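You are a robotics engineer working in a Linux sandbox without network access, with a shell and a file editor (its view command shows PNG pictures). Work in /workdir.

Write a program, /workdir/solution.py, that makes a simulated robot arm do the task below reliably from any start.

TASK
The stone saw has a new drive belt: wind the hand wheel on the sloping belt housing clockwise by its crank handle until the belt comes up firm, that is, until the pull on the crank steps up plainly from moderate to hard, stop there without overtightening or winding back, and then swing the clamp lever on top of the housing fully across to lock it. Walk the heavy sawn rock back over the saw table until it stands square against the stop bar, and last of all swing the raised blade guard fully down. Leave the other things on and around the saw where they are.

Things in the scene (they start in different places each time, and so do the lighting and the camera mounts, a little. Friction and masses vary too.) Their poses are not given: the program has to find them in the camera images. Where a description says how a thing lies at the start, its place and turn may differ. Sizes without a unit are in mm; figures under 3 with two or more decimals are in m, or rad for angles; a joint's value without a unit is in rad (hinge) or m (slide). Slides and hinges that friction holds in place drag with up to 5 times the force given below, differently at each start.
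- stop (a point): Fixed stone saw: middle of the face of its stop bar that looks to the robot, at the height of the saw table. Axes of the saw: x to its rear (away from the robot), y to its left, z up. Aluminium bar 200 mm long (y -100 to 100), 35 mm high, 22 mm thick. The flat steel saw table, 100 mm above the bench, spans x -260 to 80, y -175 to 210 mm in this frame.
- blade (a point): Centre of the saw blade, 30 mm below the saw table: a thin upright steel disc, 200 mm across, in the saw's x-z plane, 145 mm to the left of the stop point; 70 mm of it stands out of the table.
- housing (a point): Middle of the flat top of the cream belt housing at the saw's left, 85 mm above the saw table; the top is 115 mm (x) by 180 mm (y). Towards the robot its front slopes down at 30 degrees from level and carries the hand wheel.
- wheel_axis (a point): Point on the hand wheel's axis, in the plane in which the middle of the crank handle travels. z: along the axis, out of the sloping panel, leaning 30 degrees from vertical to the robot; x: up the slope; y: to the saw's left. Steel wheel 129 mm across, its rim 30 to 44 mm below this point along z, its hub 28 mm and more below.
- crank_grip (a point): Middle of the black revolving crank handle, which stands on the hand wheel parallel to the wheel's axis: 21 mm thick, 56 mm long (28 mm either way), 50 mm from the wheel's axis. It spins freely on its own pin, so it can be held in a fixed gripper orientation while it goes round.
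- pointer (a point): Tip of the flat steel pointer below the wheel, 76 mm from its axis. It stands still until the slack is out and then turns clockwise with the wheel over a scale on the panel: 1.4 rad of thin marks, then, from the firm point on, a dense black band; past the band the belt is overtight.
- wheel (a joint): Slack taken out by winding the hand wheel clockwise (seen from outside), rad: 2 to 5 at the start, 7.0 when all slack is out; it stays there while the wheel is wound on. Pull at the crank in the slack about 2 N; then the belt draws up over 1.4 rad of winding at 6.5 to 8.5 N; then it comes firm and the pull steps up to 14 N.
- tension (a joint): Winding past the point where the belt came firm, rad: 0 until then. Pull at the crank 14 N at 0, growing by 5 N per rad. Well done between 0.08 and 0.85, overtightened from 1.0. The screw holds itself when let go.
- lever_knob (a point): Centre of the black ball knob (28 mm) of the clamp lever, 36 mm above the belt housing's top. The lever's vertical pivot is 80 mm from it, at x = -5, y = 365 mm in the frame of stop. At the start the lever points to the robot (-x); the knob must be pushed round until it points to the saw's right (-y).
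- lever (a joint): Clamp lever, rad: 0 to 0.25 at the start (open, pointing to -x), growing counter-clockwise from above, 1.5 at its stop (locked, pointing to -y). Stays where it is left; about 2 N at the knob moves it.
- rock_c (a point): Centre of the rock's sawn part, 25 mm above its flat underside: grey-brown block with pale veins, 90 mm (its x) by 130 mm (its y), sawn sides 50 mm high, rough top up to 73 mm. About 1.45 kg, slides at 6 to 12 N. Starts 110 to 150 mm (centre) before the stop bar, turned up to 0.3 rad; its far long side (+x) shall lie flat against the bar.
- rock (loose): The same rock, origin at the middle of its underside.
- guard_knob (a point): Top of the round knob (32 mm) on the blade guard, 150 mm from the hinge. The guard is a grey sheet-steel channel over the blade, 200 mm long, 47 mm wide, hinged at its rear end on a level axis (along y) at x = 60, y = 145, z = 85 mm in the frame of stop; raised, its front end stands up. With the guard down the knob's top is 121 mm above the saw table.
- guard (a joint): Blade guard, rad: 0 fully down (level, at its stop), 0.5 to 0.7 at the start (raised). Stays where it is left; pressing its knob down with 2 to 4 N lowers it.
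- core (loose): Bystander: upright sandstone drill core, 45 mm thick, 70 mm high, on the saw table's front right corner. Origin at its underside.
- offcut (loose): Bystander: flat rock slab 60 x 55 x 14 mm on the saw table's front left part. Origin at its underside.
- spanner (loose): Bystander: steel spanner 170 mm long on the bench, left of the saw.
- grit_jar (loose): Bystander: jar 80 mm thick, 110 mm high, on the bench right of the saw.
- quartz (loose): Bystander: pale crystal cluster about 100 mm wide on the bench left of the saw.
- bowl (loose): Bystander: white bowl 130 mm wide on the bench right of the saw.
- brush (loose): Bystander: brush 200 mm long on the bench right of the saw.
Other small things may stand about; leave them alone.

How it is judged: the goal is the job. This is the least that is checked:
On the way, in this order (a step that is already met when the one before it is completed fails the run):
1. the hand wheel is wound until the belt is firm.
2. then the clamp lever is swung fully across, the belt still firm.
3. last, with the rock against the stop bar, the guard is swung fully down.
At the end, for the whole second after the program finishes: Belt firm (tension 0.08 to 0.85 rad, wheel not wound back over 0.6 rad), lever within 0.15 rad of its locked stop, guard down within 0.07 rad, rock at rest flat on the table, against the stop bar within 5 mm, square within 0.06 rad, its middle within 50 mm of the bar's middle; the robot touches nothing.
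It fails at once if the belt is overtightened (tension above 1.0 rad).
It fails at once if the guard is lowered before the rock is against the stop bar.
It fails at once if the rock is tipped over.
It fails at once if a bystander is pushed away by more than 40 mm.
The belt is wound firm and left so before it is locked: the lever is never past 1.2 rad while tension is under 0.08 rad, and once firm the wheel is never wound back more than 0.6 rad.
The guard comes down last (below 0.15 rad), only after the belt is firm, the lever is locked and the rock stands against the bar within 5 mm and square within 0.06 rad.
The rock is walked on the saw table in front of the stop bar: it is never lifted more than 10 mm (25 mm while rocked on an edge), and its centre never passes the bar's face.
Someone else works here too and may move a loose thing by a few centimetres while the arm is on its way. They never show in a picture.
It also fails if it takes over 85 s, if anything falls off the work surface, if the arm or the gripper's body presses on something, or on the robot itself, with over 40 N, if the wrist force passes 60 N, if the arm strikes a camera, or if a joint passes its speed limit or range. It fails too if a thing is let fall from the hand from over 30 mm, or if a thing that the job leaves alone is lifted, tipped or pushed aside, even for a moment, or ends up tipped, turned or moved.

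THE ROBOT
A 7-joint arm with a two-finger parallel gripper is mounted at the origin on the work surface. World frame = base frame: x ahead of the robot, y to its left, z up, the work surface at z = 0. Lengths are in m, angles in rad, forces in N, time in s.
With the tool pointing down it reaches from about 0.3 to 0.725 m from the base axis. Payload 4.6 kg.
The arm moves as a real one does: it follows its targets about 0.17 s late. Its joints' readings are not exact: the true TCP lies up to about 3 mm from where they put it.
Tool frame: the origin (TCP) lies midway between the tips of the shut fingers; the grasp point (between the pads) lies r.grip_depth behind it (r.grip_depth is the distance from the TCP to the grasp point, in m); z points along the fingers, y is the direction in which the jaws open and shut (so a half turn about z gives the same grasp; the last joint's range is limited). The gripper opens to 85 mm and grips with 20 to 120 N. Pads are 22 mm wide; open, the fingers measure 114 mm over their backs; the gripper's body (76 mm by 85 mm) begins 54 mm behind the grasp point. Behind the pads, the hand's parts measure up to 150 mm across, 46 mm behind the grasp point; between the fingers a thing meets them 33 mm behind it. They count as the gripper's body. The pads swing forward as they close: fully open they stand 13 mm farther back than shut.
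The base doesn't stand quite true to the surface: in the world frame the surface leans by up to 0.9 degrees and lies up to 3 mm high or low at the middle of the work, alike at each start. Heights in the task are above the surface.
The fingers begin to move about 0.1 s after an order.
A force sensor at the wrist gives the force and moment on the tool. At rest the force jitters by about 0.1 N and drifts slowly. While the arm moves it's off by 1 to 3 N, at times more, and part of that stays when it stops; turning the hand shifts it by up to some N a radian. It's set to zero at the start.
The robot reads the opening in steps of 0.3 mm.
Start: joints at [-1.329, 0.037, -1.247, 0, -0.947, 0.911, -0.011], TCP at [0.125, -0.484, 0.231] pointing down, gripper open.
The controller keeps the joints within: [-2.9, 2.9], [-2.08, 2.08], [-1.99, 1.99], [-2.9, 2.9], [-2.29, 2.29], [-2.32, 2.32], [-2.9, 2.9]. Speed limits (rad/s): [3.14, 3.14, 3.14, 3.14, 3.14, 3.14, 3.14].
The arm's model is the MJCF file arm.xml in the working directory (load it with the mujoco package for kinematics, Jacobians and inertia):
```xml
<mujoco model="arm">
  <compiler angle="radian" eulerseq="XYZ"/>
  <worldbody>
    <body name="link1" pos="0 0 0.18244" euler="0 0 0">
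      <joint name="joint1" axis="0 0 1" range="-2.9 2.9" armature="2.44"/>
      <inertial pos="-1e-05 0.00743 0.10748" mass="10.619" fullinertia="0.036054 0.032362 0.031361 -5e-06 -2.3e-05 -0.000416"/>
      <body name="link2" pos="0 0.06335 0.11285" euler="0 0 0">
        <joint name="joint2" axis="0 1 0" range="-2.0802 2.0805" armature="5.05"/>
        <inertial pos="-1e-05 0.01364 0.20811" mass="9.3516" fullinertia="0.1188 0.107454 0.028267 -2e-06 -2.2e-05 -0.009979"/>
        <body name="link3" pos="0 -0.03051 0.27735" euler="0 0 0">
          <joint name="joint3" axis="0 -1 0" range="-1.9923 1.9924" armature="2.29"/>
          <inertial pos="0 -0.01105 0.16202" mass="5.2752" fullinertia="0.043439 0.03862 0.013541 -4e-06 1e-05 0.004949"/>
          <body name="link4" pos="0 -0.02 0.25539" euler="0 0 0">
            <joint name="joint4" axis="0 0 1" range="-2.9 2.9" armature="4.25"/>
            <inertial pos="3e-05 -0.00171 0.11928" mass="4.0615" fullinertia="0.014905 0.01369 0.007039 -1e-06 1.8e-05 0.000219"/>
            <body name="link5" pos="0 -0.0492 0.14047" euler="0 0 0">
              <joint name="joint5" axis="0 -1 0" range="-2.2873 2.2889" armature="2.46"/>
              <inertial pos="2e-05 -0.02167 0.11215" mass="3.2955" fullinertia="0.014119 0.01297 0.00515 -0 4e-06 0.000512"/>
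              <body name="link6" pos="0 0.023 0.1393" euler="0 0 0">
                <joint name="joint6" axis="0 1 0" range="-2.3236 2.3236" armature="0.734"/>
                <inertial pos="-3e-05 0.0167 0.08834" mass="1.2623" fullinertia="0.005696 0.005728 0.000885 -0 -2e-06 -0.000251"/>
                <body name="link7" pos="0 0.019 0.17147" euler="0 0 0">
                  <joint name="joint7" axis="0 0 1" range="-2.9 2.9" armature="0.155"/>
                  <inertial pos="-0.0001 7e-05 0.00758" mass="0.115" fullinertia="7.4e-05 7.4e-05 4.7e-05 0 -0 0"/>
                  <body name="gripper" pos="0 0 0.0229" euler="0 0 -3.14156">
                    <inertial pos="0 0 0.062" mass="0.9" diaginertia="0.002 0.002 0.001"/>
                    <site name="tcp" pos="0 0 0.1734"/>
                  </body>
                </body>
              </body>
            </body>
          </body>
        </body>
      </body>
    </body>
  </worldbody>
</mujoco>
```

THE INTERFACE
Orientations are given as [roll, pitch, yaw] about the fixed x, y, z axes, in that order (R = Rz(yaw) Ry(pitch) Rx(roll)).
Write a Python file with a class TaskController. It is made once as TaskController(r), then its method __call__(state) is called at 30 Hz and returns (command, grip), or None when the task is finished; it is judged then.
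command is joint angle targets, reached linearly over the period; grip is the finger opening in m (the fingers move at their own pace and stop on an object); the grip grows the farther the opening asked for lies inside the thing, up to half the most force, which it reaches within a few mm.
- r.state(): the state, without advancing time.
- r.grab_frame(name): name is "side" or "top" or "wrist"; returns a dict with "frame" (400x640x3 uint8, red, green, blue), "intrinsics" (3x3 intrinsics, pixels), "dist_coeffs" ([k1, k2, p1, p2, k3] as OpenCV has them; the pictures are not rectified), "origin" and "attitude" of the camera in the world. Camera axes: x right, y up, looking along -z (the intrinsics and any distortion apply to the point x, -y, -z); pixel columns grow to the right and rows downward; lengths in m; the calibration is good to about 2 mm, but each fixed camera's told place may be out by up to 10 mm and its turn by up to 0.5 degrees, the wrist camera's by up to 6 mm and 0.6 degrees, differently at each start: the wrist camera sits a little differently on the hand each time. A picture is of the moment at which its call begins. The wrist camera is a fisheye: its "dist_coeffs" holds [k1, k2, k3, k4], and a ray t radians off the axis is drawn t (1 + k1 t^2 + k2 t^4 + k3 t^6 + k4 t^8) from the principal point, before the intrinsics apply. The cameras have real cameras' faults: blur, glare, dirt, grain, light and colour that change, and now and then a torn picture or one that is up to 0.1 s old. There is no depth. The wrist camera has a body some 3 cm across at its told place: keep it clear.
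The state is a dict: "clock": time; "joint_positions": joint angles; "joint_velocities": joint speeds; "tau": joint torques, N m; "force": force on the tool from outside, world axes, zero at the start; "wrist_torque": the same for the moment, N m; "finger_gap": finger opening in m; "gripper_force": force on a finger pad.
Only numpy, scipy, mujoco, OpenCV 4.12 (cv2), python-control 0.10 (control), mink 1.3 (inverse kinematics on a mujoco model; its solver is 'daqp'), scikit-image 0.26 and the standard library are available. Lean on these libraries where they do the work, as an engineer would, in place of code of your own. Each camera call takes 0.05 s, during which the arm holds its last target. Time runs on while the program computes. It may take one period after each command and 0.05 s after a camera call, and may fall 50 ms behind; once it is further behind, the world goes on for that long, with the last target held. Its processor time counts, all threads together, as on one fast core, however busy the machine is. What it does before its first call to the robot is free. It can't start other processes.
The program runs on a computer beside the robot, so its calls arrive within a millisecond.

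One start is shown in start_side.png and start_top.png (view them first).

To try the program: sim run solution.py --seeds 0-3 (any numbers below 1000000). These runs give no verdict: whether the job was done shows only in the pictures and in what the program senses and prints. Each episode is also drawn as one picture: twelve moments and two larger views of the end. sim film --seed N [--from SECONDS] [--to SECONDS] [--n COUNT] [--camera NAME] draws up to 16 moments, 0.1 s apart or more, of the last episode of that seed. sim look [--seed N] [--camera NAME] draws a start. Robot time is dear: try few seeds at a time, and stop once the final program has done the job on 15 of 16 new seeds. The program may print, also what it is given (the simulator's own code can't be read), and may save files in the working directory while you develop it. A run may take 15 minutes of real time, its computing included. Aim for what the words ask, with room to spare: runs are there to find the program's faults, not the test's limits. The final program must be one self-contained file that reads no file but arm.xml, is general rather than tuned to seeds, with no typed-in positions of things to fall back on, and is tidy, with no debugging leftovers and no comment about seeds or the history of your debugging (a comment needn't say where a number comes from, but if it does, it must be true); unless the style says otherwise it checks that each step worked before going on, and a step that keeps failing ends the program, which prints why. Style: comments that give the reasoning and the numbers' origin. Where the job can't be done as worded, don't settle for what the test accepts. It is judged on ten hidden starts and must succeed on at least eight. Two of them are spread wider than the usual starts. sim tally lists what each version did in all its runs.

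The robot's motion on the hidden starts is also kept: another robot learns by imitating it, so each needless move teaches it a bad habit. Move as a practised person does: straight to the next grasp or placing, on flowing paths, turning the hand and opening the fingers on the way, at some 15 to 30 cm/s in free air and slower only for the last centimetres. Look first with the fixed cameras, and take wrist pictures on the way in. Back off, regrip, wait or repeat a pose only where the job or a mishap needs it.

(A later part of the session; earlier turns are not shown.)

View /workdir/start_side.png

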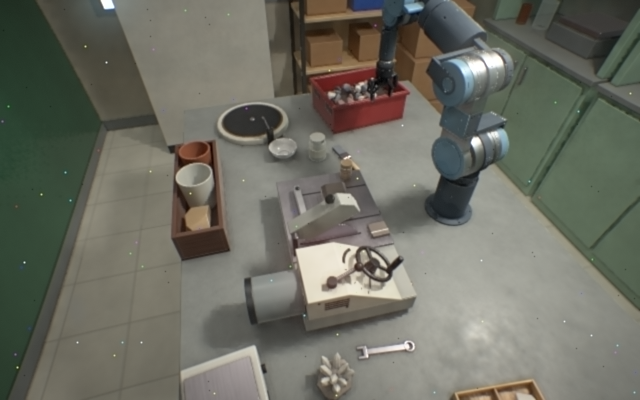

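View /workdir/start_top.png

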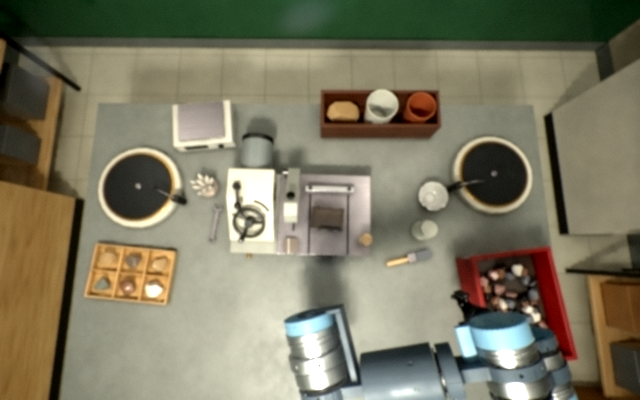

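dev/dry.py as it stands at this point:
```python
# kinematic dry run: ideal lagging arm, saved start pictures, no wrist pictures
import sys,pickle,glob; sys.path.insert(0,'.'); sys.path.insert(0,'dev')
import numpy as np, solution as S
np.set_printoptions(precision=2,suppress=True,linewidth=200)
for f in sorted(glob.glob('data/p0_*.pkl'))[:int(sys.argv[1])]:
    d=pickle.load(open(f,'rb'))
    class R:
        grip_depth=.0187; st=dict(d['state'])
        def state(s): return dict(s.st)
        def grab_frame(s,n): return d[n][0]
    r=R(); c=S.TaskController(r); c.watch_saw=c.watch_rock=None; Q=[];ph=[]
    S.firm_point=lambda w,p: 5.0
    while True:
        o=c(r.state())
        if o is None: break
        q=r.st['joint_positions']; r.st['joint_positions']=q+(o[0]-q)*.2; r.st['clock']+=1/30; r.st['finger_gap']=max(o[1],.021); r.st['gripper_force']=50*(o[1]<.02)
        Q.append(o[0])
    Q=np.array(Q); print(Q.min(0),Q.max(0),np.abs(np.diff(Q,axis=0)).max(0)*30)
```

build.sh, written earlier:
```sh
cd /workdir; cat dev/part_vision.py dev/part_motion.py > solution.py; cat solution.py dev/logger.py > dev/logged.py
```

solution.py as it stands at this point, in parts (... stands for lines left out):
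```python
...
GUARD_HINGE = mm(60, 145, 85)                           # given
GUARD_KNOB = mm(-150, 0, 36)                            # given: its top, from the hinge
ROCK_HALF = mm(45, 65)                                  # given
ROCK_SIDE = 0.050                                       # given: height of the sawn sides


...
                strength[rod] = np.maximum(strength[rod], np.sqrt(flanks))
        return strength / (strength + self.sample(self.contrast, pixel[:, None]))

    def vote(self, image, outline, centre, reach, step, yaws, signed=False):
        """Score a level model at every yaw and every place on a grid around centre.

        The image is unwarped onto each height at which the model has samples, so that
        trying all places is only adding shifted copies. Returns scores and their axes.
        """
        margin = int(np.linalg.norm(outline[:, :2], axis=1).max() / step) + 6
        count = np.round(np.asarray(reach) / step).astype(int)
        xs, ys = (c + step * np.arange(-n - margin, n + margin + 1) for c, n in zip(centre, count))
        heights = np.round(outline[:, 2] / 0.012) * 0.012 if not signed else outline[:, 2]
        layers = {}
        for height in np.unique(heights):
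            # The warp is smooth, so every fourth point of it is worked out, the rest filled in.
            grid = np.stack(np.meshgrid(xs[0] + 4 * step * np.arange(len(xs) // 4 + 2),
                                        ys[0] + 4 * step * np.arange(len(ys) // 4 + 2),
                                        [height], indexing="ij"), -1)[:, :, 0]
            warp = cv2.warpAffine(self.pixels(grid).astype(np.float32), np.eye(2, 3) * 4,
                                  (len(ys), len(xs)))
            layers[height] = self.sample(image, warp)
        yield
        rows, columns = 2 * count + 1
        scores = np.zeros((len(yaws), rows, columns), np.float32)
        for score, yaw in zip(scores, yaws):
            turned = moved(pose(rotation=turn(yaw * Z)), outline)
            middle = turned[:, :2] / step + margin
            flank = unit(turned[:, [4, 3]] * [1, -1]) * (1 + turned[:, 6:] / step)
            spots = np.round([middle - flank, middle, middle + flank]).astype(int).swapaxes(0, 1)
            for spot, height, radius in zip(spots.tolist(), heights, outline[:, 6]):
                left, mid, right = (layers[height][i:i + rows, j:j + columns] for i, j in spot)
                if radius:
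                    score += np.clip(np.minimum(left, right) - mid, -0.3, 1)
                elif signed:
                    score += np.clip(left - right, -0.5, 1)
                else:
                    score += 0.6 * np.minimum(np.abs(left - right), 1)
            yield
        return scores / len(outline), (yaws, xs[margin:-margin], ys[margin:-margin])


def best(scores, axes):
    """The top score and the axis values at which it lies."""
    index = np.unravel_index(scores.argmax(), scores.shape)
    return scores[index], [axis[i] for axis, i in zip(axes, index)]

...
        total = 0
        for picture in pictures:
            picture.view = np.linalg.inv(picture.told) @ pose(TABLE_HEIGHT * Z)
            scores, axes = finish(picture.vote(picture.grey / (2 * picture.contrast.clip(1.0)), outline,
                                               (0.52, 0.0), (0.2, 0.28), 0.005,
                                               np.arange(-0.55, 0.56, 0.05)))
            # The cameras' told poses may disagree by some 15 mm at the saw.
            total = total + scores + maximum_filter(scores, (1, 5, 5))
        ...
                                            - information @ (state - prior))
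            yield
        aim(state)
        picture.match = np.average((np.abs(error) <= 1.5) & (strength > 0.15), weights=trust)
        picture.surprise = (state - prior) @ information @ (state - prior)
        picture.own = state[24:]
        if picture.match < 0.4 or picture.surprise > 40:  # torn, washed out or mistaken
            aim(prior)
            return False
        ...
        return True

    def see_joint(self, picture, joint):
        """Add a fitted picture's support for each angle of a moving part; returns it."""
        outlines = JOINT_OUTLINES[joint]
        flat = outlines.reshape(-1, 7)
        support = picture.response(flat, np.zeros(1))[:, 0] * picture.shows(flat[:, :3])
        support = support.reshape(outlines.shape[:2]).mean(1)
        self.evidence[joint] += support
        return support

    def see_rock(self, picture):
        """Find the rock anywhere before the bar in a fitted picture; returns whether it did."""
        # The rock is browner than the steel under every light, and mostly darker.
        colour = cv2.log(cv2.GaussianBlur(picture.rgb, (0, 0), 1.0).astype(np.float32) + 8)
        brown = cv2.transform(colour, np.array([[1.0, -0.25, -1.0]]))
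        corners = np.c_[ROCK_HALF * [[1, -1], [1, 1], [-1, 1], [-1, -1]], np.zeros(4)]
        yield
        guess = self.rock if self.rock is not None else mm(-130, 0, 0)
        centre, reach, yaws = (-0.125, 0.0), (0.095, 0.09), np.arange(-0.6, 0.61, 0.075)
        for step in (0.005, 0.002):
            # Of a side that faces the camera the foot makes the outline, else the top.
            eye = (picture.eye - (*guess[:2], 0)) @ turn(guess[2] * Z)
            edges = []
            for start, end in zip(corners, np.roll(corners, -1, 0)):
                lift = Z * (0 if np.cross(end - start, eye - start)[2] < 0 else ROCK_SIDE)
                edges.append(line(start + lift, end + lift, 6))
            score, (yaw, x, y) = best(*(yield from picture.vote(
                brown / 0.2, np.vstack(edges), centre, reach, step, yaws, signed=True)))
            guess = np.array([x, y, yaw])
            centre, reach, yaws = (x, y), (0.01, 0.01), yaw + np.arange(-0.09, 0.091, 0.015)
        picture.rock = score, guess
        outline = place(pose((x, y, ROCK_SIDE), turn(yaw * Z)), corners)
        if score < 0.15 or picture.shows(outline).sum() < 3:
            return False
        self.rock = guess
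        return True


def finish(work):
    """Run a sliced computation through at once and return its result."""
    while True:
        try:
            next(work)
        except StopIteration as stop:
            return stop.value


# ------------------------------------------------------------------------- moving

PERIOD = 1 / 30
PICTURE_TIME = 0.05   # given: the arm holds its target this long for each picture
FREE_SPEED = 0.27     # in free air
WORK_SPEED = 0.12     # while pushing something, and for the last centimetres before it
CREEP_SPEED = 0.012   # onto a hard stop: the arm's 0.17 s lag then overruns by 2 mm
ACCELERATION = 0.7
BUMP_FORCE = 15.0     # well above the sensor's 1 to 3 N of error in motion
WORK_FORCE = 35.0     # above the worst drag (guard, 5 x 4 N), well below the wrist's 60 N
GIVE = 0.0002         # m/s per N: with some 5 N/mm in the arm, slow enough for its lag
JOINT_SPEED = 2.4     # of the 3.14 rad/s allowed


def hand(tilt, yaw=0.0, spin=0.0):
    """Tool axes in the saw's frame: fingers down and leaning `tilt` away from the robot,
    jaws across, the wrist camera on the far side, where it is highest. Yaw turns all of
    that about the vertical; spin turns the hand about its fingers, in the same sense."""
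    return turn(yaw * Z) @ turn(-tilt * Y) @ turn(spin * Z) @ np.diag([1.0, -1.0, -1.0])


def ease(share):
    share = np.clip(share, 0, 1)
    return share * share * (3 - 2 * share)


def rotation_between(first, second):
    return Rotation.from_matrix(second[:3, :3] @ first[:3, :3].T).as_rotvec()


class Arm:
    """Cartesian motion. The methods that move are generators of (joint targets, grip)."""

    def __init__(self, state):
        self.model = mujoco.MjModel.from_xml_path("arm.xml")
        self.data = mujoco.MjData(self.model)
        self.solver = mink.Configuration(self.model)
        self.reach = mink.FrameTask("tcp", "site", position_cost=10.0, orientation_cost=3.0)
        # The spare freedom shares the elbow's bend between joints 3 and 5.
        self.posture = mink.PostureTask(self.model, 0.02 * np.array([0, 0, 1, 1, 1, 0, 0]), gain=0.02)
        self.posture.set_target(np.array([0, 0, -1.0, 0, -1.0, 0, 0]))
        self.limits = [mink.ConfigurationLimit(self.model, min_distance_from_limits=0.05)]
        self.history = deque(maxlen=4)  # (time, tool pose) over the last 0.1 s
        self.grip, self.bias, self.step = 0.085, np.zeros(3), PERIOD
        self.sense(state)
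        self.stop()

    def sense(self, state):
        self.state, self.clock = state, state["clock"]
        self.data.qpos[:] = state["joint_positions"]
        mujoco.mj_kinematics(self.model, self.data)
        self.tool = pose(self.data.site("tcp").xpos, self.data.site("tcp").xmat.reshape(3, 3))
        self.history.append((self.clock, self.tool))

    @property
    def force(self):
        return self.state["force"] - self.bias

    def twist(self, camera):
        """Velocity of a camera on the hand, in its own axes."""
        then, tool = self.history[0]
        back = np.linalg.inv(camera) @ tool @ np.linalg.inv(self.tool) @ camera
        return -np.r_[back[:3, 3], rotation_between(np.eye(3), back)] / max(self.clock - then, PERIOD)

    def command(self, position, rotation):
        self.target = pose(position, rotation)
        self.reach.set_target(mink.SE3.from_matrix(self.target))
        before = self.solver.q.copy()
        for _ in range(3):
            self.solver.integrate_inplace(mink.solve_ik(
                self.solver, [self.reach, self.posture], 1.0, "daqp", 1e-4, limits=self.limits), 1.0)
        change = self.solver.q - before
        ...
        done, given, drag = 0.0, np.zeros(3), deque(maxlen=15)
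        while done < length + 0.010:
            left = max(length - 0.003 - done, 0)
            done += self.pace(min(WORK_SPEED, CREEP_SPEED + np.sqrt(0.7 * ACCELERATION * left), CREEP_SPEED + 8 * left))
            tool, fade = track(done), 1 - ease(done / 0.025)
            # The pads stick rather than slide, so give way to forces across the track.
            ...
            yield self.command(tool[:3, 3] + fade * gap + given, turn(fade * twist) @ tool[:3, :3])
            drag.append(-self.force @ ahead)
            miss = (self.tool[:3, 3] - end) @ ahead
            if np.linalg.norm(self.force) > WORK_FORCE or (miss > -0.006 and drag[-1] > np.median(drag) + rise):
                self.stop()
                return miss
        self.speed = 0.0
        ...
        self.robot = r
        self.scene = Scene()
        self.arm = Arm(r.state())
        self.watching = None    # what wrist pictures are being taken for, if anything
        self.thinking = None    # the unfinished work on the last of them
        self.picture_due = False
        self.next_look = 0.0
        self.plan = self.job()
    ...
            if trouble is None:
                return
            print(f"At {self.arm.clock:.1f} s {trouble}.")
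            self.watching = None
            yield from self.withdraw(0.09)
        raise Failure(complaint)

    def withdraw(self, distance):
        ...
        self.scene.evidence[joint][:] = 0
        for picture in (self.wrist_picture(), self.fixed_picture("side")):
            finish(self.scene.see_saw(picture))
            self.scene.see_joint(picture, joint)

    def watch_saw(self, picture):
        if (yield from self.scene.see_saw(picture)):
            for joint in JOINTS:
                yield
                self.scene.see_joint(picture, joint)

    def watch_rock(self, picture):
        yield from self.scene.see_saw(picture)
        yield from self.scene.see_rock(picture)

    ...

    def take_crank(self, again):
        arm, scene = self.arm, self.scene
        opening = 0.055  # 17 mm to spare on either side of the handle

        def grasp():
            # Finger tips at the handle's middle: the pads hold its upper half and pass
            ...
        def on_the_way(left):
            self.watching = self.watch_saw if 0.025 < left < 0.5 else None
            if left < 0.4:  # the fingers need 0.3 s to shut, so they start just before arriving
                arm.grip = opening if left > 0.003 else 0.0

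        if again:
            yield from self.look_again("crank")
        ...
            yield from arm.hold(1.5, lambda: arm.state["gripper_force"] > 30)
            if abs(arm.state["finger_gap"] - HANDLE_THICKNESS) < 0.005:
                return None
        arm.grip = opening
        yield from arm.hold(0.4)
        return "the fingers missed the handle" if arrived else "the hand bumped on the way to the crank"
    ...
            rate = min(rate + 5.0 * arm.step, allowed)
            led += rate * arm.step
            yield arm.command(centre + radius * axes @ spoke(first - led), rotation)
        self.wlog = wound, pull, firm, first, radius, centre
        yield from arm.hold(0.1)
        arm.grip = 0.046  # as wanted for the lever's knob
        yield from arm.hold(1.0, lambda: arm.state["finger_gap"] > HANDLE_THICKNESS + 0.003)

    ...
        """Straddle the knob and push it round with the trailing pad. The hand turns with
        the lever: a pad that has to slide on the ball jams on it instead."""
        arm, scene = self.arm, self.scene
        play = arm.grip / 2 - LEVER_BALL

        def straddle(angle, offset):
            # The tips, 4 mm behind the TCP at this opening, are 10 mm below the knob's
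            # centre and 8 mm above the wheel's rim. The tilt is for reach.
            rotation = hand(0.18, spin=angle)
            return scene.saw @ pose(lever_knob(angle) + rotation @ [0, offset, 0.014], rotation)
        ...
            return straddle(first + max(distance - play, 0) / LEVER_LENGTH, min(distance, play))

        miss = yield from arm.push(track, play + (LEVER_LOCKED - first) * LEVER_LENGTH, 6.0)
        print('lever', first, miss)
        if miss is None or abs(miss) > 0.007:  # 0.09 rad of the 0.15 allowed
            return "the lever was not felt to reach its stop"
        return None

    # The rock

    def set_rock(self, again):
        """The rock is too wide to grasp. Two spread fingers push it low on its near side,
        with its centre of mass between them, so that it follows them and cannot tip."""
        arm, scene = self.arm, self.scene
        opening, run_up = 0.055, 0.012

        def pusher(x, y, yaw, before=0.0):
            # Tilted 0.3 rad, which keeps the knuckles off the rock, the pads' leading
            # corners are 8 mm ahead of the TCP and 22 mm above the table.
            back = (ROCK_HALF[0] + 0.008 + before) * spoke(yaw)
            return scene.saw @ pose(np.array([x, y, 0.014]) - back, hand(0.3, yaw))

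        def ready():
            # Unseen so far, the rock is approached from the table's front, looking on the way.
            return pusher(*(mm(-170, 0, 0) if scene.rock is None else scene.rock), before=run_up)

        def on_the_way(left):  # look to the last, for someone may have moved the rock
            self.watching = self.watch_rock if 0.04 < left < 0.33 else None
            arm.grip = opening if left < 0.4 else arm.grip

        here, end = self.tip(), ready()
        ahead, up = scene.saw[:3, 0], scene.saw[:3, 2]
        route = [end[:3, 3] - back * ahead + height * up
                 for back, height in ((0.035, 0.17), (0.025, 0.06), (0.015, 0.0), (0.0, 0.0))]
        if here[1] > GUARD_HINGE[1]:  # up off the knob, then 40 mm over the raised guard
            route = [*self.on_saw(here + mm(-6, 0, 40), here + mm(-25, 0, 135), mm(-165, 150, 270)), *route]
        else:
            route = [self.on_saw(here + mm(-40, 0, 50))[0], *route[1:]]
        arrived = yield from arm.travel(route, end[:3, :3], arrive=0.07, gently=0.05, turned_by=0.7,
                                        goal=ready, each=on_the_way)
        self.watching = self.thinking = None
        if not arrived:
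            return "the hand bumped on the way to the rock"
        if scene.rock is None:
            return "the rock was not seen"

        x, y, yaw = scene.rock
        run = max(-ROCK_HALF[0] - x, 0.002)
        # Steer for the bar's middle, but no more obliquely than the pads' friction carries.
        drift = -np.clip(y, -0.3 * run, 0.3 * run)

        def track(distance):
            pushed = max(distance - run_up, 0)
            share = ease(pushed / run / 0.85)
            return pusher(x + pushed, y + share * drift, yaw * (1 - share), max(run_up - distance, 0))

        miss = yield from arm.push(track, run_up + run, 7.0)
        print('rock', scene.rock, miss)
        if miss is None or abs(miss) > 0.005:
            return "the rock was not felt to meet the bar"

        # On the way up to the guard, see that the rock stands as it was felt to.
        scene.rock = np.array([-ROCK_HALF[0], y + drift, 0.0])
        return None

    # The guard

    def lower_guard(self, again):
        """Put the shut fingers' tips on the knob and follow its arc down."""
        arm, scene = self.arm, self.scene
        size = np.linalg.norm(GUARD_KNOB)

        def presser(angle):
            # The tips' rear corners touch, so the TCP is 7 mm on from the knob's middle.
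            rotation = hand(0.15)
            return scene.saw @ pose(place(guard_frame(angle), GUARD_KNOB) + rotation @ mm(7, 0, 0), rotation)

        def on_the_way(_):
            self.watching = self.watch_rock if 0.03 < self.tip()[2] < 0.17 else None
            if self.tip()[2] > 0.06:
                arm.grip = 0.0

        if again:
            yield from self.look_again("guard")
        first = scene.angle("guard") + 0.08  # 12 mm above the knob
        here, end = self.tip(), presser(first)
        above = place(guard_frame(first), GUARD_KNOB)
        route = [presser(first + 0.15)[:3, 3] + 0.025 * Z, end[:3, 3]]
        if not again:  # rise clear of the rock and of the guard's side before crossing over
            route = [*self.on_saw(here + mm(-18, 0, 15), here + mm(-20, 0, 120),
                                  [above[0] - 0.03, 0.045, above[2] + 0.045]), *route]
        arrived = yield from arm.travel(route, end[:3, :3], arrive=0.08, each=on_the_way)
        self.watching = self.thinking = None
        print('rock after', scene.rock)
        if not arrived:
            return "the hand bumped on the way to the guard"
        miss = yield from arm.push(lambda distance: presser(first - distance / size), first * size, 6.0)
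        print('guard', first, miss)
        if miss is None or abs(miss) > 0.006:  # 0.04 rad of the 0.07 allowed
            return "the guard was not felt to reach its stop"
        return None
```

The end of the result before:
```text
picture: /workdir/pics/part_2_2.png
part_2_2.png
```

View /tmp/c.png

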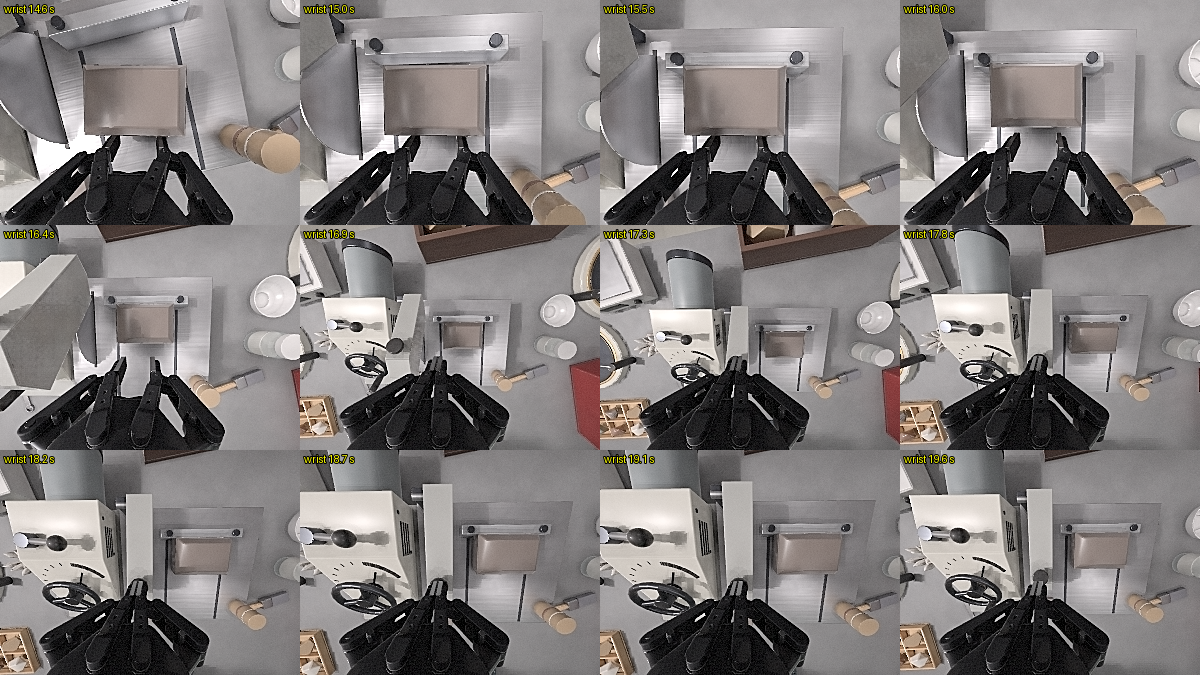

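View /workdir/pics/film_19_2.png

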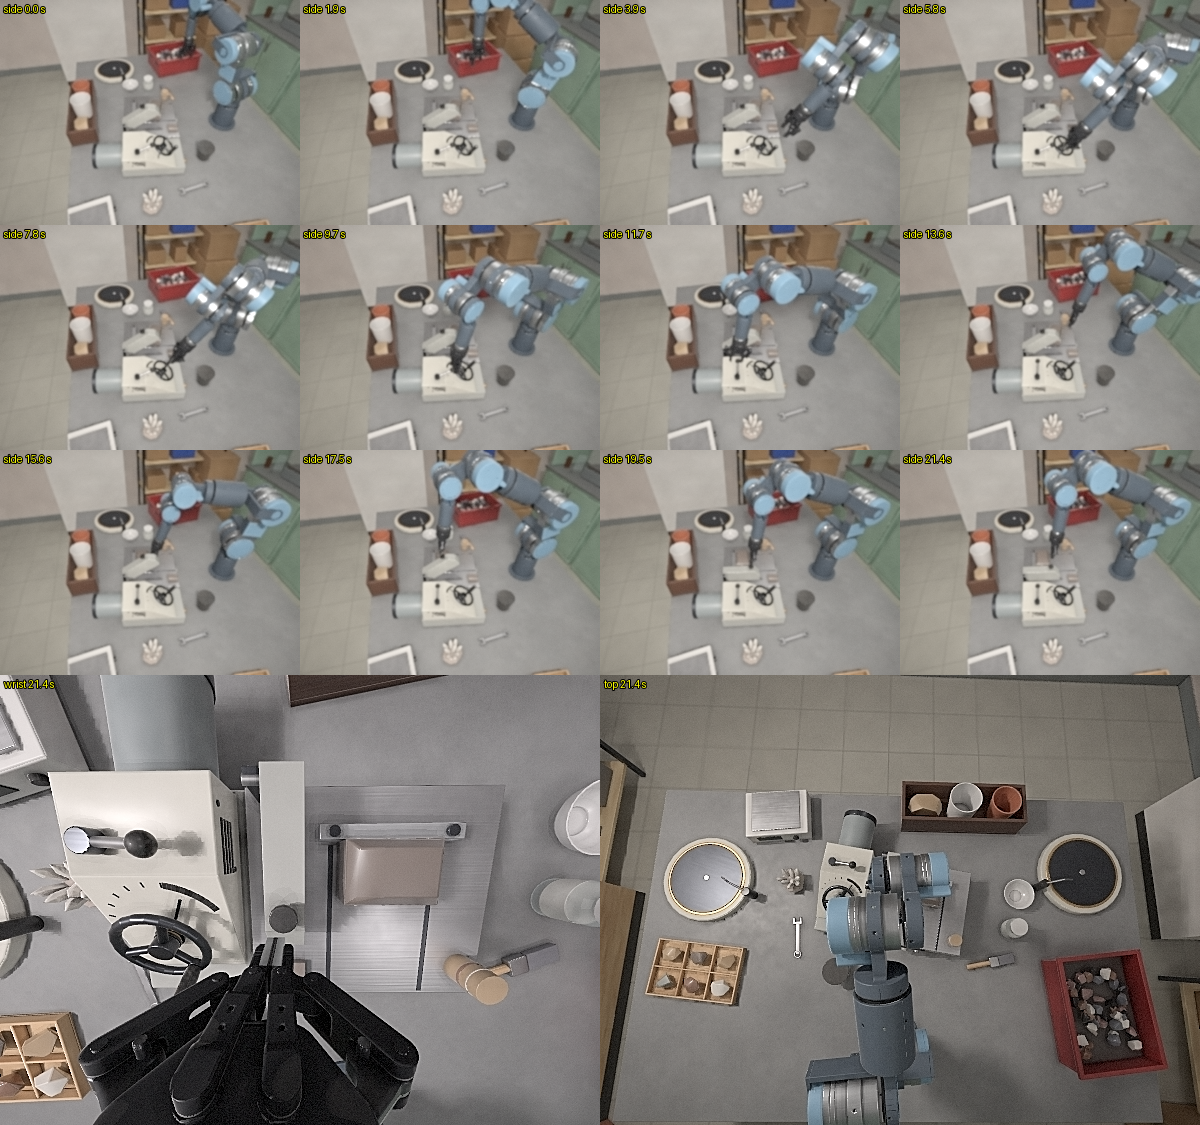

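```bash
cd /workdir; python - <<'E'
def sub(s,a,b):
    assert s.count(a)==1,(s.count(a),a); return s.replace(a,b)
s=open('dev/part_vision.py').read()
i=s.index("    def vote("); j=s.index("def best(")
s=s[:i]+'''    def vote(self, image, outline, centre, reach, step, yaws, signed=False):
        """Score a level model at every yaw and every place on a grid around centre.

        The image is unwarped onto each height at which the model has samples, so that
        trying all places is only adding shifted copies. A contrast of 1 in the image is
        full support; if signed, plain edges must be brighter on their right-hand side.
        Returns the scores, 1 at best, and their axes.
        """
        margin = int(np.linalg.norm(outline[:, :2], axis=1).max() / step) + 6
        count = np.round(np.asarray(reach) / step).astype(int)
        xs, ys = (c + step * np.arange(-n - margin, n + margin + 1) for c, n in zip(centre, count))
        heights = np.round(outline[:, 2], 2)
        layers = {}
        for height in np.unique(heights):
            # The warp is smooth, so every fourth point of it is worked out, the rest filled in.
            grid = np.stack(np.meshgrid(xs[0] + 4 * step * np.arange(len(xs) // 4 + 2),
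                                        ys[0] + 4 * step * np.arange(len(ys) // 4 + 2),
                                        [height], indexing="ij"), -1)[:, :, 0]
            warp = cv2.warpAffine(self.pixels(grid).astype(np.float32), np.eye(2, 3) * 4,
                                  (len(ys), len(xs)))
            layers[height] = np.where(self.inside(warp), self.sample(image, warp), np.nan)
        yield
        rows, columns = 2 * count + 1
        scores = np.zeros((len(yaws), rows, columns), np.float32)
        for score, yaw in zip(scores, yaws):
            turned = moved(pose(rotation=turn(yaw * Z)), outline)
            middle = turned[:, :2] / step + margin
            flank = unit(turned[:, [4, 3]] * [1, -1]) * (1 + turned[:, 6:] / step)
            spots = np.round([middle - flank, middle, middle + flank]).astype(int).swapaxes(0, 1)
            for spot, height, radius in zip(spots.tolist(), heights, outline[:, 6]):
                left, mid, right = (layers[height][i:i + rows, j:j + columns] for i, j in spot)
                if radius:
                    support = np.minimum(left, right) - mid
                else:
                    support = left - right if signed else 0.6 * np.minimum(np.abs(left - right), 1)
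                # What the picture cannot show counts a little for the model, not against it.
                score += np.where(np.isnan(support), 0.2, np.clip(support, -0.3, 1))
            yield
        return scores / len(outline), (yaws, xs[margin:-margin], ys[margin:-margin])


'''.replace("their right-hand side","their left")+s[j:]
i=s.index("    def see_rock("); j=s.index("def finish(")
s=s[:i]+'''    def see_rock(self, picture):
        """Look for the rock anywhere before the bar in a fitted picture."""
        # The rock is browner than the steel, and mostly darker. How much so depends on the
        # exposure, so that is scaled by how much it varies over the table.
        colour = cv2.log(cv2.GaussianBlur(picture.rgb.astype(np.float32), (0, 0), 1.2) + 8)
        brown = cv2.transform(colour, np.array([[1.0, -0.15, -1.0]]))
        table = np.mgrid[-0.24:-0.01:16j, -0.11:0.11:16j, 0.02:0.02:1j].reshape(3, -1).T
        table = table[picture.shows(table)]
        if len(table) < 60:
            return
        spread = np.ptp(np.percentile(picture.sample(brown, picture.pixels(table)[None]), [35, 85]))
        brown /= 0.01 + 0.4 * spread
        yield

        def search(image, guess, *grid):
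            # Of a side that faces the camera the foot makes the outline, else the top.
            eye = (picture.eye - (*guess[:2], 0)) @ turn(guess[2] * Z)
            edges = []
            for start, end in zip(ROCK_CORNERS, np.roll(ROCK_CORNERS, -1, 0)):
                lift = Z * (0 if np.cross(end - start, eye - start)[2] < 0 else ROCK_SIDE)
                edges.append(line(start + lift, end + lift, 6))
            votes = yield from picture.vote(image, np.vstack(edges), *grid, signed=True)
            score, (yaw, x, y) = best(*votes)
            return score, np.array([x, y, yaw])

        middle = mm(-125, 0, 0)  # of the table before the bar
        score, found = yield from search(brown, middle if self.rock is None else self.rock,
                                         middle[:2], (0.095, 0.09), 0.005, np.arange(-0.6, 0.61, 0.075))
        if score > 0.66:  # a rock in full view scores 0.8 or more
            # With less contrast the scores do not saturate, and their peak is sharp.
            _, self.rock = yield from search(brown / 2.5, found, found[:2], (0.012, 0.012), 0.002,
                                             found[2] + np.arange(-0.105, 0.11, 0.015))


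'''+s[j:]
s=sub(s,"""ROCK_SIDE = 0.050 ""","""ROCK_CORNERS = ROCK_HALF[0] * np.outer([1, 1, -1, -1], X) + ROCK_HALF[1] * np.outer([-1, 1, 1, -1], Y)
ROCK_SIDE = 0.050 """)
s=sub(s,"""        picture.match = np.average""","""        match = np.average""")
s=sub(s,"""        picture.surprise = (""","""        surprise = (""")
s=sub(s,"""        picture.own = state[24:]
        if picture.match < 0.4 or picture.surprise > 40:""","""        if match < 0.5 or surprise > 40:""")
s=sub(s,"""Add a fitted picture's support for each angle of a moving part; returns it.""","""Add a fitted picture's support for each angle of a moving part.""")
s=sub(s,"""        support = support.reshape(outlines.shape[:2]).mean(1)
        self.evidence[joint] += support
        return support
""","""        self.evidence[joint] += support.reshape(outlines.shape[:2]).mean(1)
""")
s=sub(s,"""            scores, axes = finish(picture.vote(picture.grey / (2 * picture.contrast.clip(1.0)), outline,
                                               (0.52, 0.0), (0.2, 0.28), 0.005,
                                               np.arange(-0.55, 0.56, 0.05)))""","""            image = picture.grey / (2 * picture.contrast.clip(1.0))
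            scores, axes = finish(picture.vote(image, outline, (0.52, 0.0), (0.22, 0.28), 0.005,
                                               np.arange(-0.55, 0.56, 0.05)))""")
open('dev/part_vision.py','w').write(s)

s=open('dev/part_motion.py').read()
s=sub(s,"        self.wlog = wound, pull, firm, first, radius, centre\n","")
s=sub(s,"        print('lever', first, miss)\n","")
s=sub(s,"TRIES = 3\n","OPENING = 0.052      # 15 mm to spare beside the handle, 12 mm beside the lever's knob\nTRIES = 3\n")
s=sub(s,"        opening = 0.055  # 17 mm to spare on either side of the handle\n","")
s=sub(s,"arm.grip = opening if left > 0.003","arm.grip = OPENING if left > 0.003")
s=sub(s,"        arm.grip = opening\n","        arm.grip = OPENING\n")
s=sub(s,"arm.grip = 0.046  # as wanted for the lever's knob","arm.grip = OPENING")
s=sub(s,"play = arm.grip / 2","play = OPENING / 2")
s=sub(s,"""            # The tips, 4 mm behind the TCP at this opening, are 10 mm below the knob's
            # centre and 8 mm above the wheel's rim. The tilt is for reach.""","""            # The tips, some 5 mm behind the TCP at this opening, are 9 mm below the knob's
            # centre and as far above the wheel's rim. The tilt is for reach.""")
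s=sub(s,"if miss is None or abs(miss) > 0.007:","if miss is None or miss < -0.007:")
s=sub(s,"""                self.scene.see_joint(picture, joint)

    def watch_rock""","""                self.scene.see_joint(picture, joint)
            if self.scene.rock is None:  # glare hid it from the top camera
                yield from self.scene.see_rock(picture)

    def watch_rock""")
s=sub(s,"""            done += self.pace(min(WORK_SPEED, CREEP_SPEED + np.sqrt(0.7 * ACCELERATION * left), CREEP_SPEED + 8 * left))""",
"""            done += self.pace(min(WORK_SPEED, CREEP_SPEED + 6 * left))""")
s=sub(s,"""            if np.linalg.norm(self.force) > WORK_FORCE or (miss > -0.006 and drag[-1] > np.median(drag) + rise):
""","""            met = miss > -0.006 and drag[-1] > np.median(drag) + rise
            if met or np.linalg.norm(self.force) > WORK_FORCE:
""")
i=s.index("    # The rock\n")
s=s[:i]+'''    # The rock

    def set_rock(self, again):
        """The rock is too wide to grasp. Two spread fingers push it low on its near side,
        with its centre of mass between them, so that it follows them and cannot tip."""
        arm, scene = self.arm, self.scene
        run_up = 0.012

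        def pusher(x, y, yaw, before):
            # Tilted 0.3 rad, which keeps the knuckles off the rock, the pads' leading
            # corners are 8 mm ahead of the TCP and 22 mm above the table.
            back = (ROCK_HALF[0] + 0.008 + before) * spoke(yaw)
            return scene.saw @ pose(np.array([x, y, 0.014]) - back, hand(0.3, yaw))

        def on_the_way(left):  # look to the last, for someone may have moved the rock
            self.watching = self.watch_rock if 0.04 < left < 0.3 else None

        if scene.rock is None:
            finish(self.watch_rock(self.fixed_picture("top")))
            if scene.rock is None:
                raise Failure("the rock was not seen in any camera")
        arm.grip = OPENING
        here, end = self.tip(), pusher(*scene.rock, run_up)
        ahead, up = scene.saw[:3, 0], scene.saw[:3, 2]
        # Coming down from in front keeps the rock in view beyond the fingers.
        route = [end[:3, 3] - back * ahead + height * up
                 for back, height in ((0.06, 0.17), (0.04, 0.06), (0.018, 0.0), (0.0, 0.0))]
        if here[1] > 0.1:  # up off the knob, then over the raised guard, 215 mm high at most
            route = [*self.on_saw(here + mm(-6, 0, 40), [here[0] - 0.025, here[1], 0.25],
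                                  mm(-165, 150, 275)), *route]
        else:
            route = route[1:]
        arrived = yield from arm.travel(route, end[:3, :3], arrive=0.07, gently=0.05, turned_by=0.7,
                                        goal=lambda: pusher(*scene.rock, run_up), each=on_the_way)
        self.watching = self.thinking = None
        if not arrived:
            return "the hand bumped on the way to the rock"

        x, y, yaw = scene.rock
        run = max(-ROCK_HALF[0] - x, 0.002)
        # Steer for the bar's middle, but no more obliquely than the pads' friction carries.
        drift = -np.clip(y, -0.3 * run, 0.3 * run)

        def track(distance):
            pushed = max(distance - run_up, 0)
            share = ease(pushed / run / 0.85)  # square before a corner can meet the bar
            return pusher(x + pushed, y + share * drift, yaw * (1 - share), max(run_up - distance, 0))

        miss = yield from arm.push(track, run_up + run, 7.0)
        if miss is None or abs(miss) > 0.005:
            self.watching = self.watch_rock
            return "the rock was not felt to meet the bar"

        # Lowering the guard too soon cannot be undone, so on the way up to it the wrist
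        # camera checks what was felt. Its limits are the task's plus the camera's scatter.
        scene.rock = np.array([-ROCK_HALF[0], y + drift, 0.0])
        if not (yield from self.reach_guard(from_rock=True)):
            raise Failure("the hand bumped on the way to the guard")
        x, y, yaw = scene.rock
        if x < -ROCK_HALF[0] - 0.007 or abs(yaw) > 0.08 or abs(y) > 0.05:
            return "the rock was seen not to stand square against the bar"
        return None

    # The guard

    def presser(self, angle):
        """The tool's pose with the shut fingers' tips on the guard's knob. Their rear
        corners touch, so the TCP is 5 mm on from the knob's middle."""
        rotation = hand(0.15)
        knob = place(guard_frame(angle), GUARD_KNOB)
        return self.scene.saw @ pose(knob + rotation @ mm(5, 0, 0), rotation)

    def reach_guard(self, from_rock):
        arm = self.arm

        def on_the_way(_):
            height = self.tip()[2]
            self.watching = self.watch_rock if from_rock and 0.025 < height < 0.15 else None
            if height > 0.06:
                arm.grip = 0.0

        first = self.scene.angle("guard") + GUARD_RUN_UP
        end = self.presser(first)
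        route = [self.presser(first + 0.15)[:3, 3] + 0.025 * Z, end[:3, 3]]
        if from_rock:  # rise clear of the rock and of the guard's side before crossing over
            here, knob = self.tip(), place(guard_frame(first), GUARD_KNOB)
            route = [*self.on_saw(here + mm(-18, 0, 15), [here[0] - 0.02, min(here[1], 0.015), 0.14],
                                  [knob[0] - 0.03, 0.04, knob[2] + 0.05]), *route]
        arrived = yield from arm.travel(route, end[:3, :3], arrive=0.08, each=on_the_way)
        self.watching = self.thinking = None
        return arrived

    def lower_guard(self, again):
        """Press the knob down along its arc."""
        if again:
            yield from self.look_again("guard")
            if not (yield from self.reach_guard(from_rock=False)):
                return "the hand bumped on the way to the guard"
        first, size = self.scene.angle("guard") + GUARD_RUN_UP, np.linalg.norm(GUARD_KNOB)
        miss = yield from self.arm.push(lambda distance: self.presser(first - distance / size),
                                        first * size, 6.0)
        if miss is None or miss < -0.006:  # 0.04 rad of the 0.07 allowed
            return "the guard was not felt to reach its stop"
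        return None
'''
s=sub(s,"TRIES = 3\n","GUARD_RUN_UP = 0.08  # rad: the press begins 12 mm above the knob\nTRIES = 3\n")
s=sub(s,"""            self.watching = None
            yield from self.withdraw(0.09)
""","""            yield from self.withdraw(0.09)
""")
s=sub(s,"""        if not arrived:
            return "the hand bumped on the way to the rock"
""","""        if not arrived:
            self.watching = self.watch_rock
            return "the hand bumped on the way to the rock"
""")
open('dev/part_motion.py','w').write(s)

open('dev/build.sh','w').write('cd /workdir; cat dev/part_vision.py dev/part_motion.py > solution.py; python dev/inject.py\n')
open('dev/inject.py','w').write('''
s=open('solution.py').read()
for a,b in [("        if match < 0.5 or","        picture.match, picture.surprise, picture.own = match, surprise, state[24:]\\n"),
 ("        if score > 0.66:","        picture.rock = score, found\\n"),
 ("        yield from arm.hold(0.1)\\n        arm.grip = OPENING","        self.wlog = wound, pull, firm, first, radius, centre\\n"),
 ("        if miss is None or miss < -0.007","        print('lever %.2f miss %s' % (first, miss and round(miss*1e3,1)), end=' | ')\\n"),
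 ("        if miss is None or abs(miss) > 0.005","        print('rock0', self.rock0, 'rock', scene.rock.round(3), miss and round(miss*1e3,1), end=' | ')\\n"),
 ("        if x < -ROCK_HALF[0] - 0.007","        print('after', scene.rock.round(3), end=' | ')\\n"),
 ("        if miss is None or miss < -0.006","        print('guard', miss and round(miss*1e3,1))\\n"),
 ("        yield from self.insist(self.take_crank","        self.rock0 = None if self.scene.rock is None else self.scene.rock.round(3)\\n")]:
    assert s.count(a)==1,a; s=s.replace(a,b+a)
open('dev/logged.py','w').write(s+open('dev/logger.py').read())
''')
E
sh dev/build.sh
cat > dev/dry.py <<'E'
# kinematic dry run over wide poses: joint ranges, speeds and clearance of a rough hand model
import sys; sys.path.insert(0,'.')
import numpy as np, solution as S
from solution import *
np.set_printoptions(precision=2,suppress=True,linewidth=200)
rng=np.random.default_rng(0)
def handpts(g):
    P=[]; w=g/2
    for z,hx,hy in ((-.002-g*.09,.011,w+.008),(-.02,.011,w+.014),(-.04,.014,w+.02),(-.052,.019,w*.5+.04),(-.065,.02,.058+g*.2),(-.075,.038,.058+g*.2),(-.1,.04,.06),(-.14,.043,.043),(-.2,.045,.045)):
        P+=[(x,y,z) for x in (-hx,0,hx) for y in (-hy,-hy/2,0,hy/2,hy)]
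    P+=[(.084+a,.02+b,-.142+c) for a in (-.018,.018) for b in (-.018,.018) for c in (-.018,.018)]
    return np.array(P)
def box(P,fr,lo,hi):
    p=place(np.linalg.inv(fr),P); return np.linalg.norm(np.maximum(np.maximum(lo-p,p-hi),0),axis=1).min()
mins={}; QQ=[]
for k in range(int(sys.argv[1])):
    e=lambda a,b: rng.choice([a,b]) if k%2 else rng.uniform(a,b)
    yaw=e(-.32,.32); base=pose((e(.48,.62),e(-.1,.11),.1),turn(yaw*Z))@pose(-mm(-90,115,0))
    ang=dict(crank=rng.uniform(1,4.6),lever=e(0,.3),guard=e(.45,.75)); rock=np.array([e(-.185,-.085),e(-.045,.045),e(-.4,.4)])
    class R:
        st=dict(clock=0,joint_positions=np.array([-1.329,0.037,-1.247,0,-0.947,0.911,-0.011]),force=np.zeros(3),finger_gap=.085,gripper_force=0)
        def state(s): return dict(s.st)
    r=R(); c=TaskController(r); c.watch_saw=c.watch_rock=None; c.survey=lambda:None; c.scene.base=base; c.scene.rock=rock.copy(); c.scene.angle=ang.get
    S.firm_point=lambda w,p: ang['crank']+2.12; op=c.arm.push
    def push(t,l,rise):
        yield from op(t,l-.01,rise); return 0.
    c.arm.push=push; Q=[]; err=0; S.print=lambda *a: print(*a,base[:2,3],yaw,rock) if 'Done' not in a[0] else None
    while (o:=c(r.state())) is not None:
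        q=r.st['joint_positions']; r.st['joint_positions']=q+(o[0]-q)*.18; r.st['clock']+=1/30; g=r.st['finger_gap']; r.st['finger_gap']=g=max(g+np.clip(o[1]-g,-.005,.005),.021); r.st['gripper_force']=50*(g<.022)
        Q.append(o[0]); gg,n=c.plan,[]
        while gg is not None and hasattr(gg,'gi_code'): n.append(gg.gi_code.co_name); gg=gg.gi_yieldfrom
        ph='/'.join(x for x in n[1:] if x!='insist'); P=place(np.linalg.inv(base)@c.arm.tool,handpts(g if o[1] else 0.01)); G=guard_frame(ang['guard'])
        err=max(err,np.linalg.norm(c.arm.reach.compute_error(c.arm.solver)[:3]))
        d=dict(guard=min(box(P,G,mm(-172,-24,-62),mm(10,24,12)),box(P,G,mm(-203,-24,-62),mm(10,24,-12)),box(P,G,mm(-166,-16,0),mm(-134,16,36))),
               core=box(P,np.eye(4),mm(-240,-160,0),mm(-170,-112,70)),ring=box(P,WHEEL,mm(-64,-64,-44),mm(64,64,-30)),
               knob=np.linalg.norm(P-lever_knob(ang['lever'] if 'rock' not in ph else 1.5),axis=1).min()-.014,
               rock=box(P,pose((*rock[:2],0),turn(rock[2]*Z)) if 'guard' not in ph else pose(mm(-45,0,0)),mm(-45,-65,0),mm(45,65,60)))
        for a,v in d.items(): mins.setdefault(ph,{})[a]=min(mins.get(ph,{}).get(a,9),v)
    Q=np.array(Q); v=np.abs(np.diff(Q,axis=0)).max(0)*30; QQ.append((Q.min(0),Q.max(0),v))
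    if err>.002 or v.max()>2.3: print('err %.1f'%(err*1e3),base[:2,3],round(yaw,2),rock,v,Q.min(0),Q.max(0))
QQ=np.array(QQ); print(QQ[:,0].min(0),QQ[:,1].max(0),QQ[:,2].max(0))
for ph,d in mins.items(): print(ph,{a:int(v*1e3) for a,v in d.items() if v<.05})
E
python dev/dry.py 40; python - <<'E'
import numpy as np
for x,y,a in [(.598,-.069,.137),(.631,-.138,-.198),(.611,-.108,-.161),(.647,-.029,-.09),(.67,-.143,.106),(.692,-.179,.141),(.624,-.078,-.055),(.642,-.065,.112),(.667,-.072,.111),(.642,-.176,-.106),(.673,-.143,-.143),(.62,-.15,-.19)]:
    print(round(x-.09*np.cos(a)-.115*np.sin(a),3),round(y-.09*np.sin(a)+.115*np.cos(a),3),end='; ')
E
```

```text
err 0.0 [ 0.74 -0.18] 0.32 [-0.09  0.04 -0.4 ] [0.82 1.   1.01 0.64 0.53 1.11 2.37] [-1.33 -0.59 -1.9  -0.02 -1.44 -0.08 -1.71] [ 0.18  0.5  -0.58  0.29 -0.74  1.25  0.06]
err 3.7 [ 0.53 -0.03] -0.32 [-0.09 -0.04  0.4 ] [1.25 0.94 0.91 0.72 0.88 1.56 2.4 ] [-1.33 -0.84 -1.94 -0.53 -1.65 -0.15 -0.76] [ 1.18  0.46 -0.76  0.11 -0.86  1.04  1.42]
err 0.9 [ 0.67 -0.07] -0.05 [-0.09  0.04 -0.39] [1.04 0.99 1.15 0.68 0.69 1.19 2.4 ] [-1.33 -0.41 -1.68 -0.43 -1.34  0.   -1.12] [ 0.88  0.59 -0.58  0.02 -0.74  1.19  0.96]
err 0.0 [ 0.67 -0.03] -0.32 [-0.09  0.04 -0.4 ] [0.82 1.25 1.42 0.51 1.29 1.62 2.4 ] [-1.33 -0.24 -1.42 -0.49 -1.22  0.15 -0.85] [ 0.9   1.01 -0.14  0.02 -0.26  1.6   1.2 ]
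err 2.5 [ 0.53 -0.24] -0.32 [-0.09  0.04 -0.4 ] [1.5  0.97 1.02 0.7  0.55 1.03 2.4 ] [-1.33 -0.65 -1.9  -0.48 -1.43  0.   -1.1 ] [ 0.88  0.29 -0.85  0.03 -0.93  1.09  1.12]
err 0.8 [0.74 0.03] 0.32 [-0.09  0.04 -0.4 ] [0.87 1.06 1.16 0.71 0.85 1.32 2.4 ] [-1.33 -0.55 -1.79 -0.25 -1.39 -0.14 -1.39] [ 0.81  0.7  -0.33  0.11 -0.52  1.44  0.51]
err 0.0 [0.74 0.03] 0.32 [-0.09 -0.04  0.4 ] [0.89 1.06 1.16 0.45 0.72 1.18 2.31] [-1.33 -0.39 -1.76 -0.24 -1.39 -0.14 -1.39] [ 0.8   0.7  -0.33  0.27 -0.52  1.44  0.47]
err 0.1 [ 0.67 -0.24] -0.32 [-0.09  0.04  0.4 ] [0.87 1.03 1.21 0.67 0.75 1.27 2.4 ] [-1.33 -0.21 -1.55 -0.42 -1.29  0.02 -1.12] [ 0.61  0.76 -0.44  0.16 -0.58  1.26  0.92]
[-1.33 -1.04 -1.94 -0.53 -1.99 -0.61 -1.72] [ 1.31  1.02 -0.12  0.32 -0.24  1.63  1.54] [1.98 1.3  1.42 0.94 1.47 2.24 2.4 ]
take_crank/travel {'ring': 43, 'knob': 42}
take_crank/hold {'ring': 36, 'knob': 37}
wind {'guard': 47, 'ring': 30, 'knob': 18}
wind/hold {'ring': 30}
lock_lever/travel {'ring': 24, 'knob': -1}
lock_lever/push/push {'ring': 5, 'knob': -10}
set_rock/travel {'guard': 0, 'core': 0, 'knob': -8, 'rock': 24}
set_rock/push/push {'guard': 0, 'core': 0, 'rock': 0}
set_rock/reach_guard/travel {'guard': 19, 'core': 16, 'rock': 0}
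lower_guard/push/push {'guard': 0}
withdraw/travel {'guard': 0}
hold {'guard': 0}
0.493 0.033; 0.565 -0.008; 0.541 0.02; 0.568 0.094; 0.568 -0.038; 0.587 -0.078; 0.54 0.042; 0.54 0.039; 0.565 0.032; 0.565 -0.052; 0.6 -0.016; 0.553 -0.02;
```

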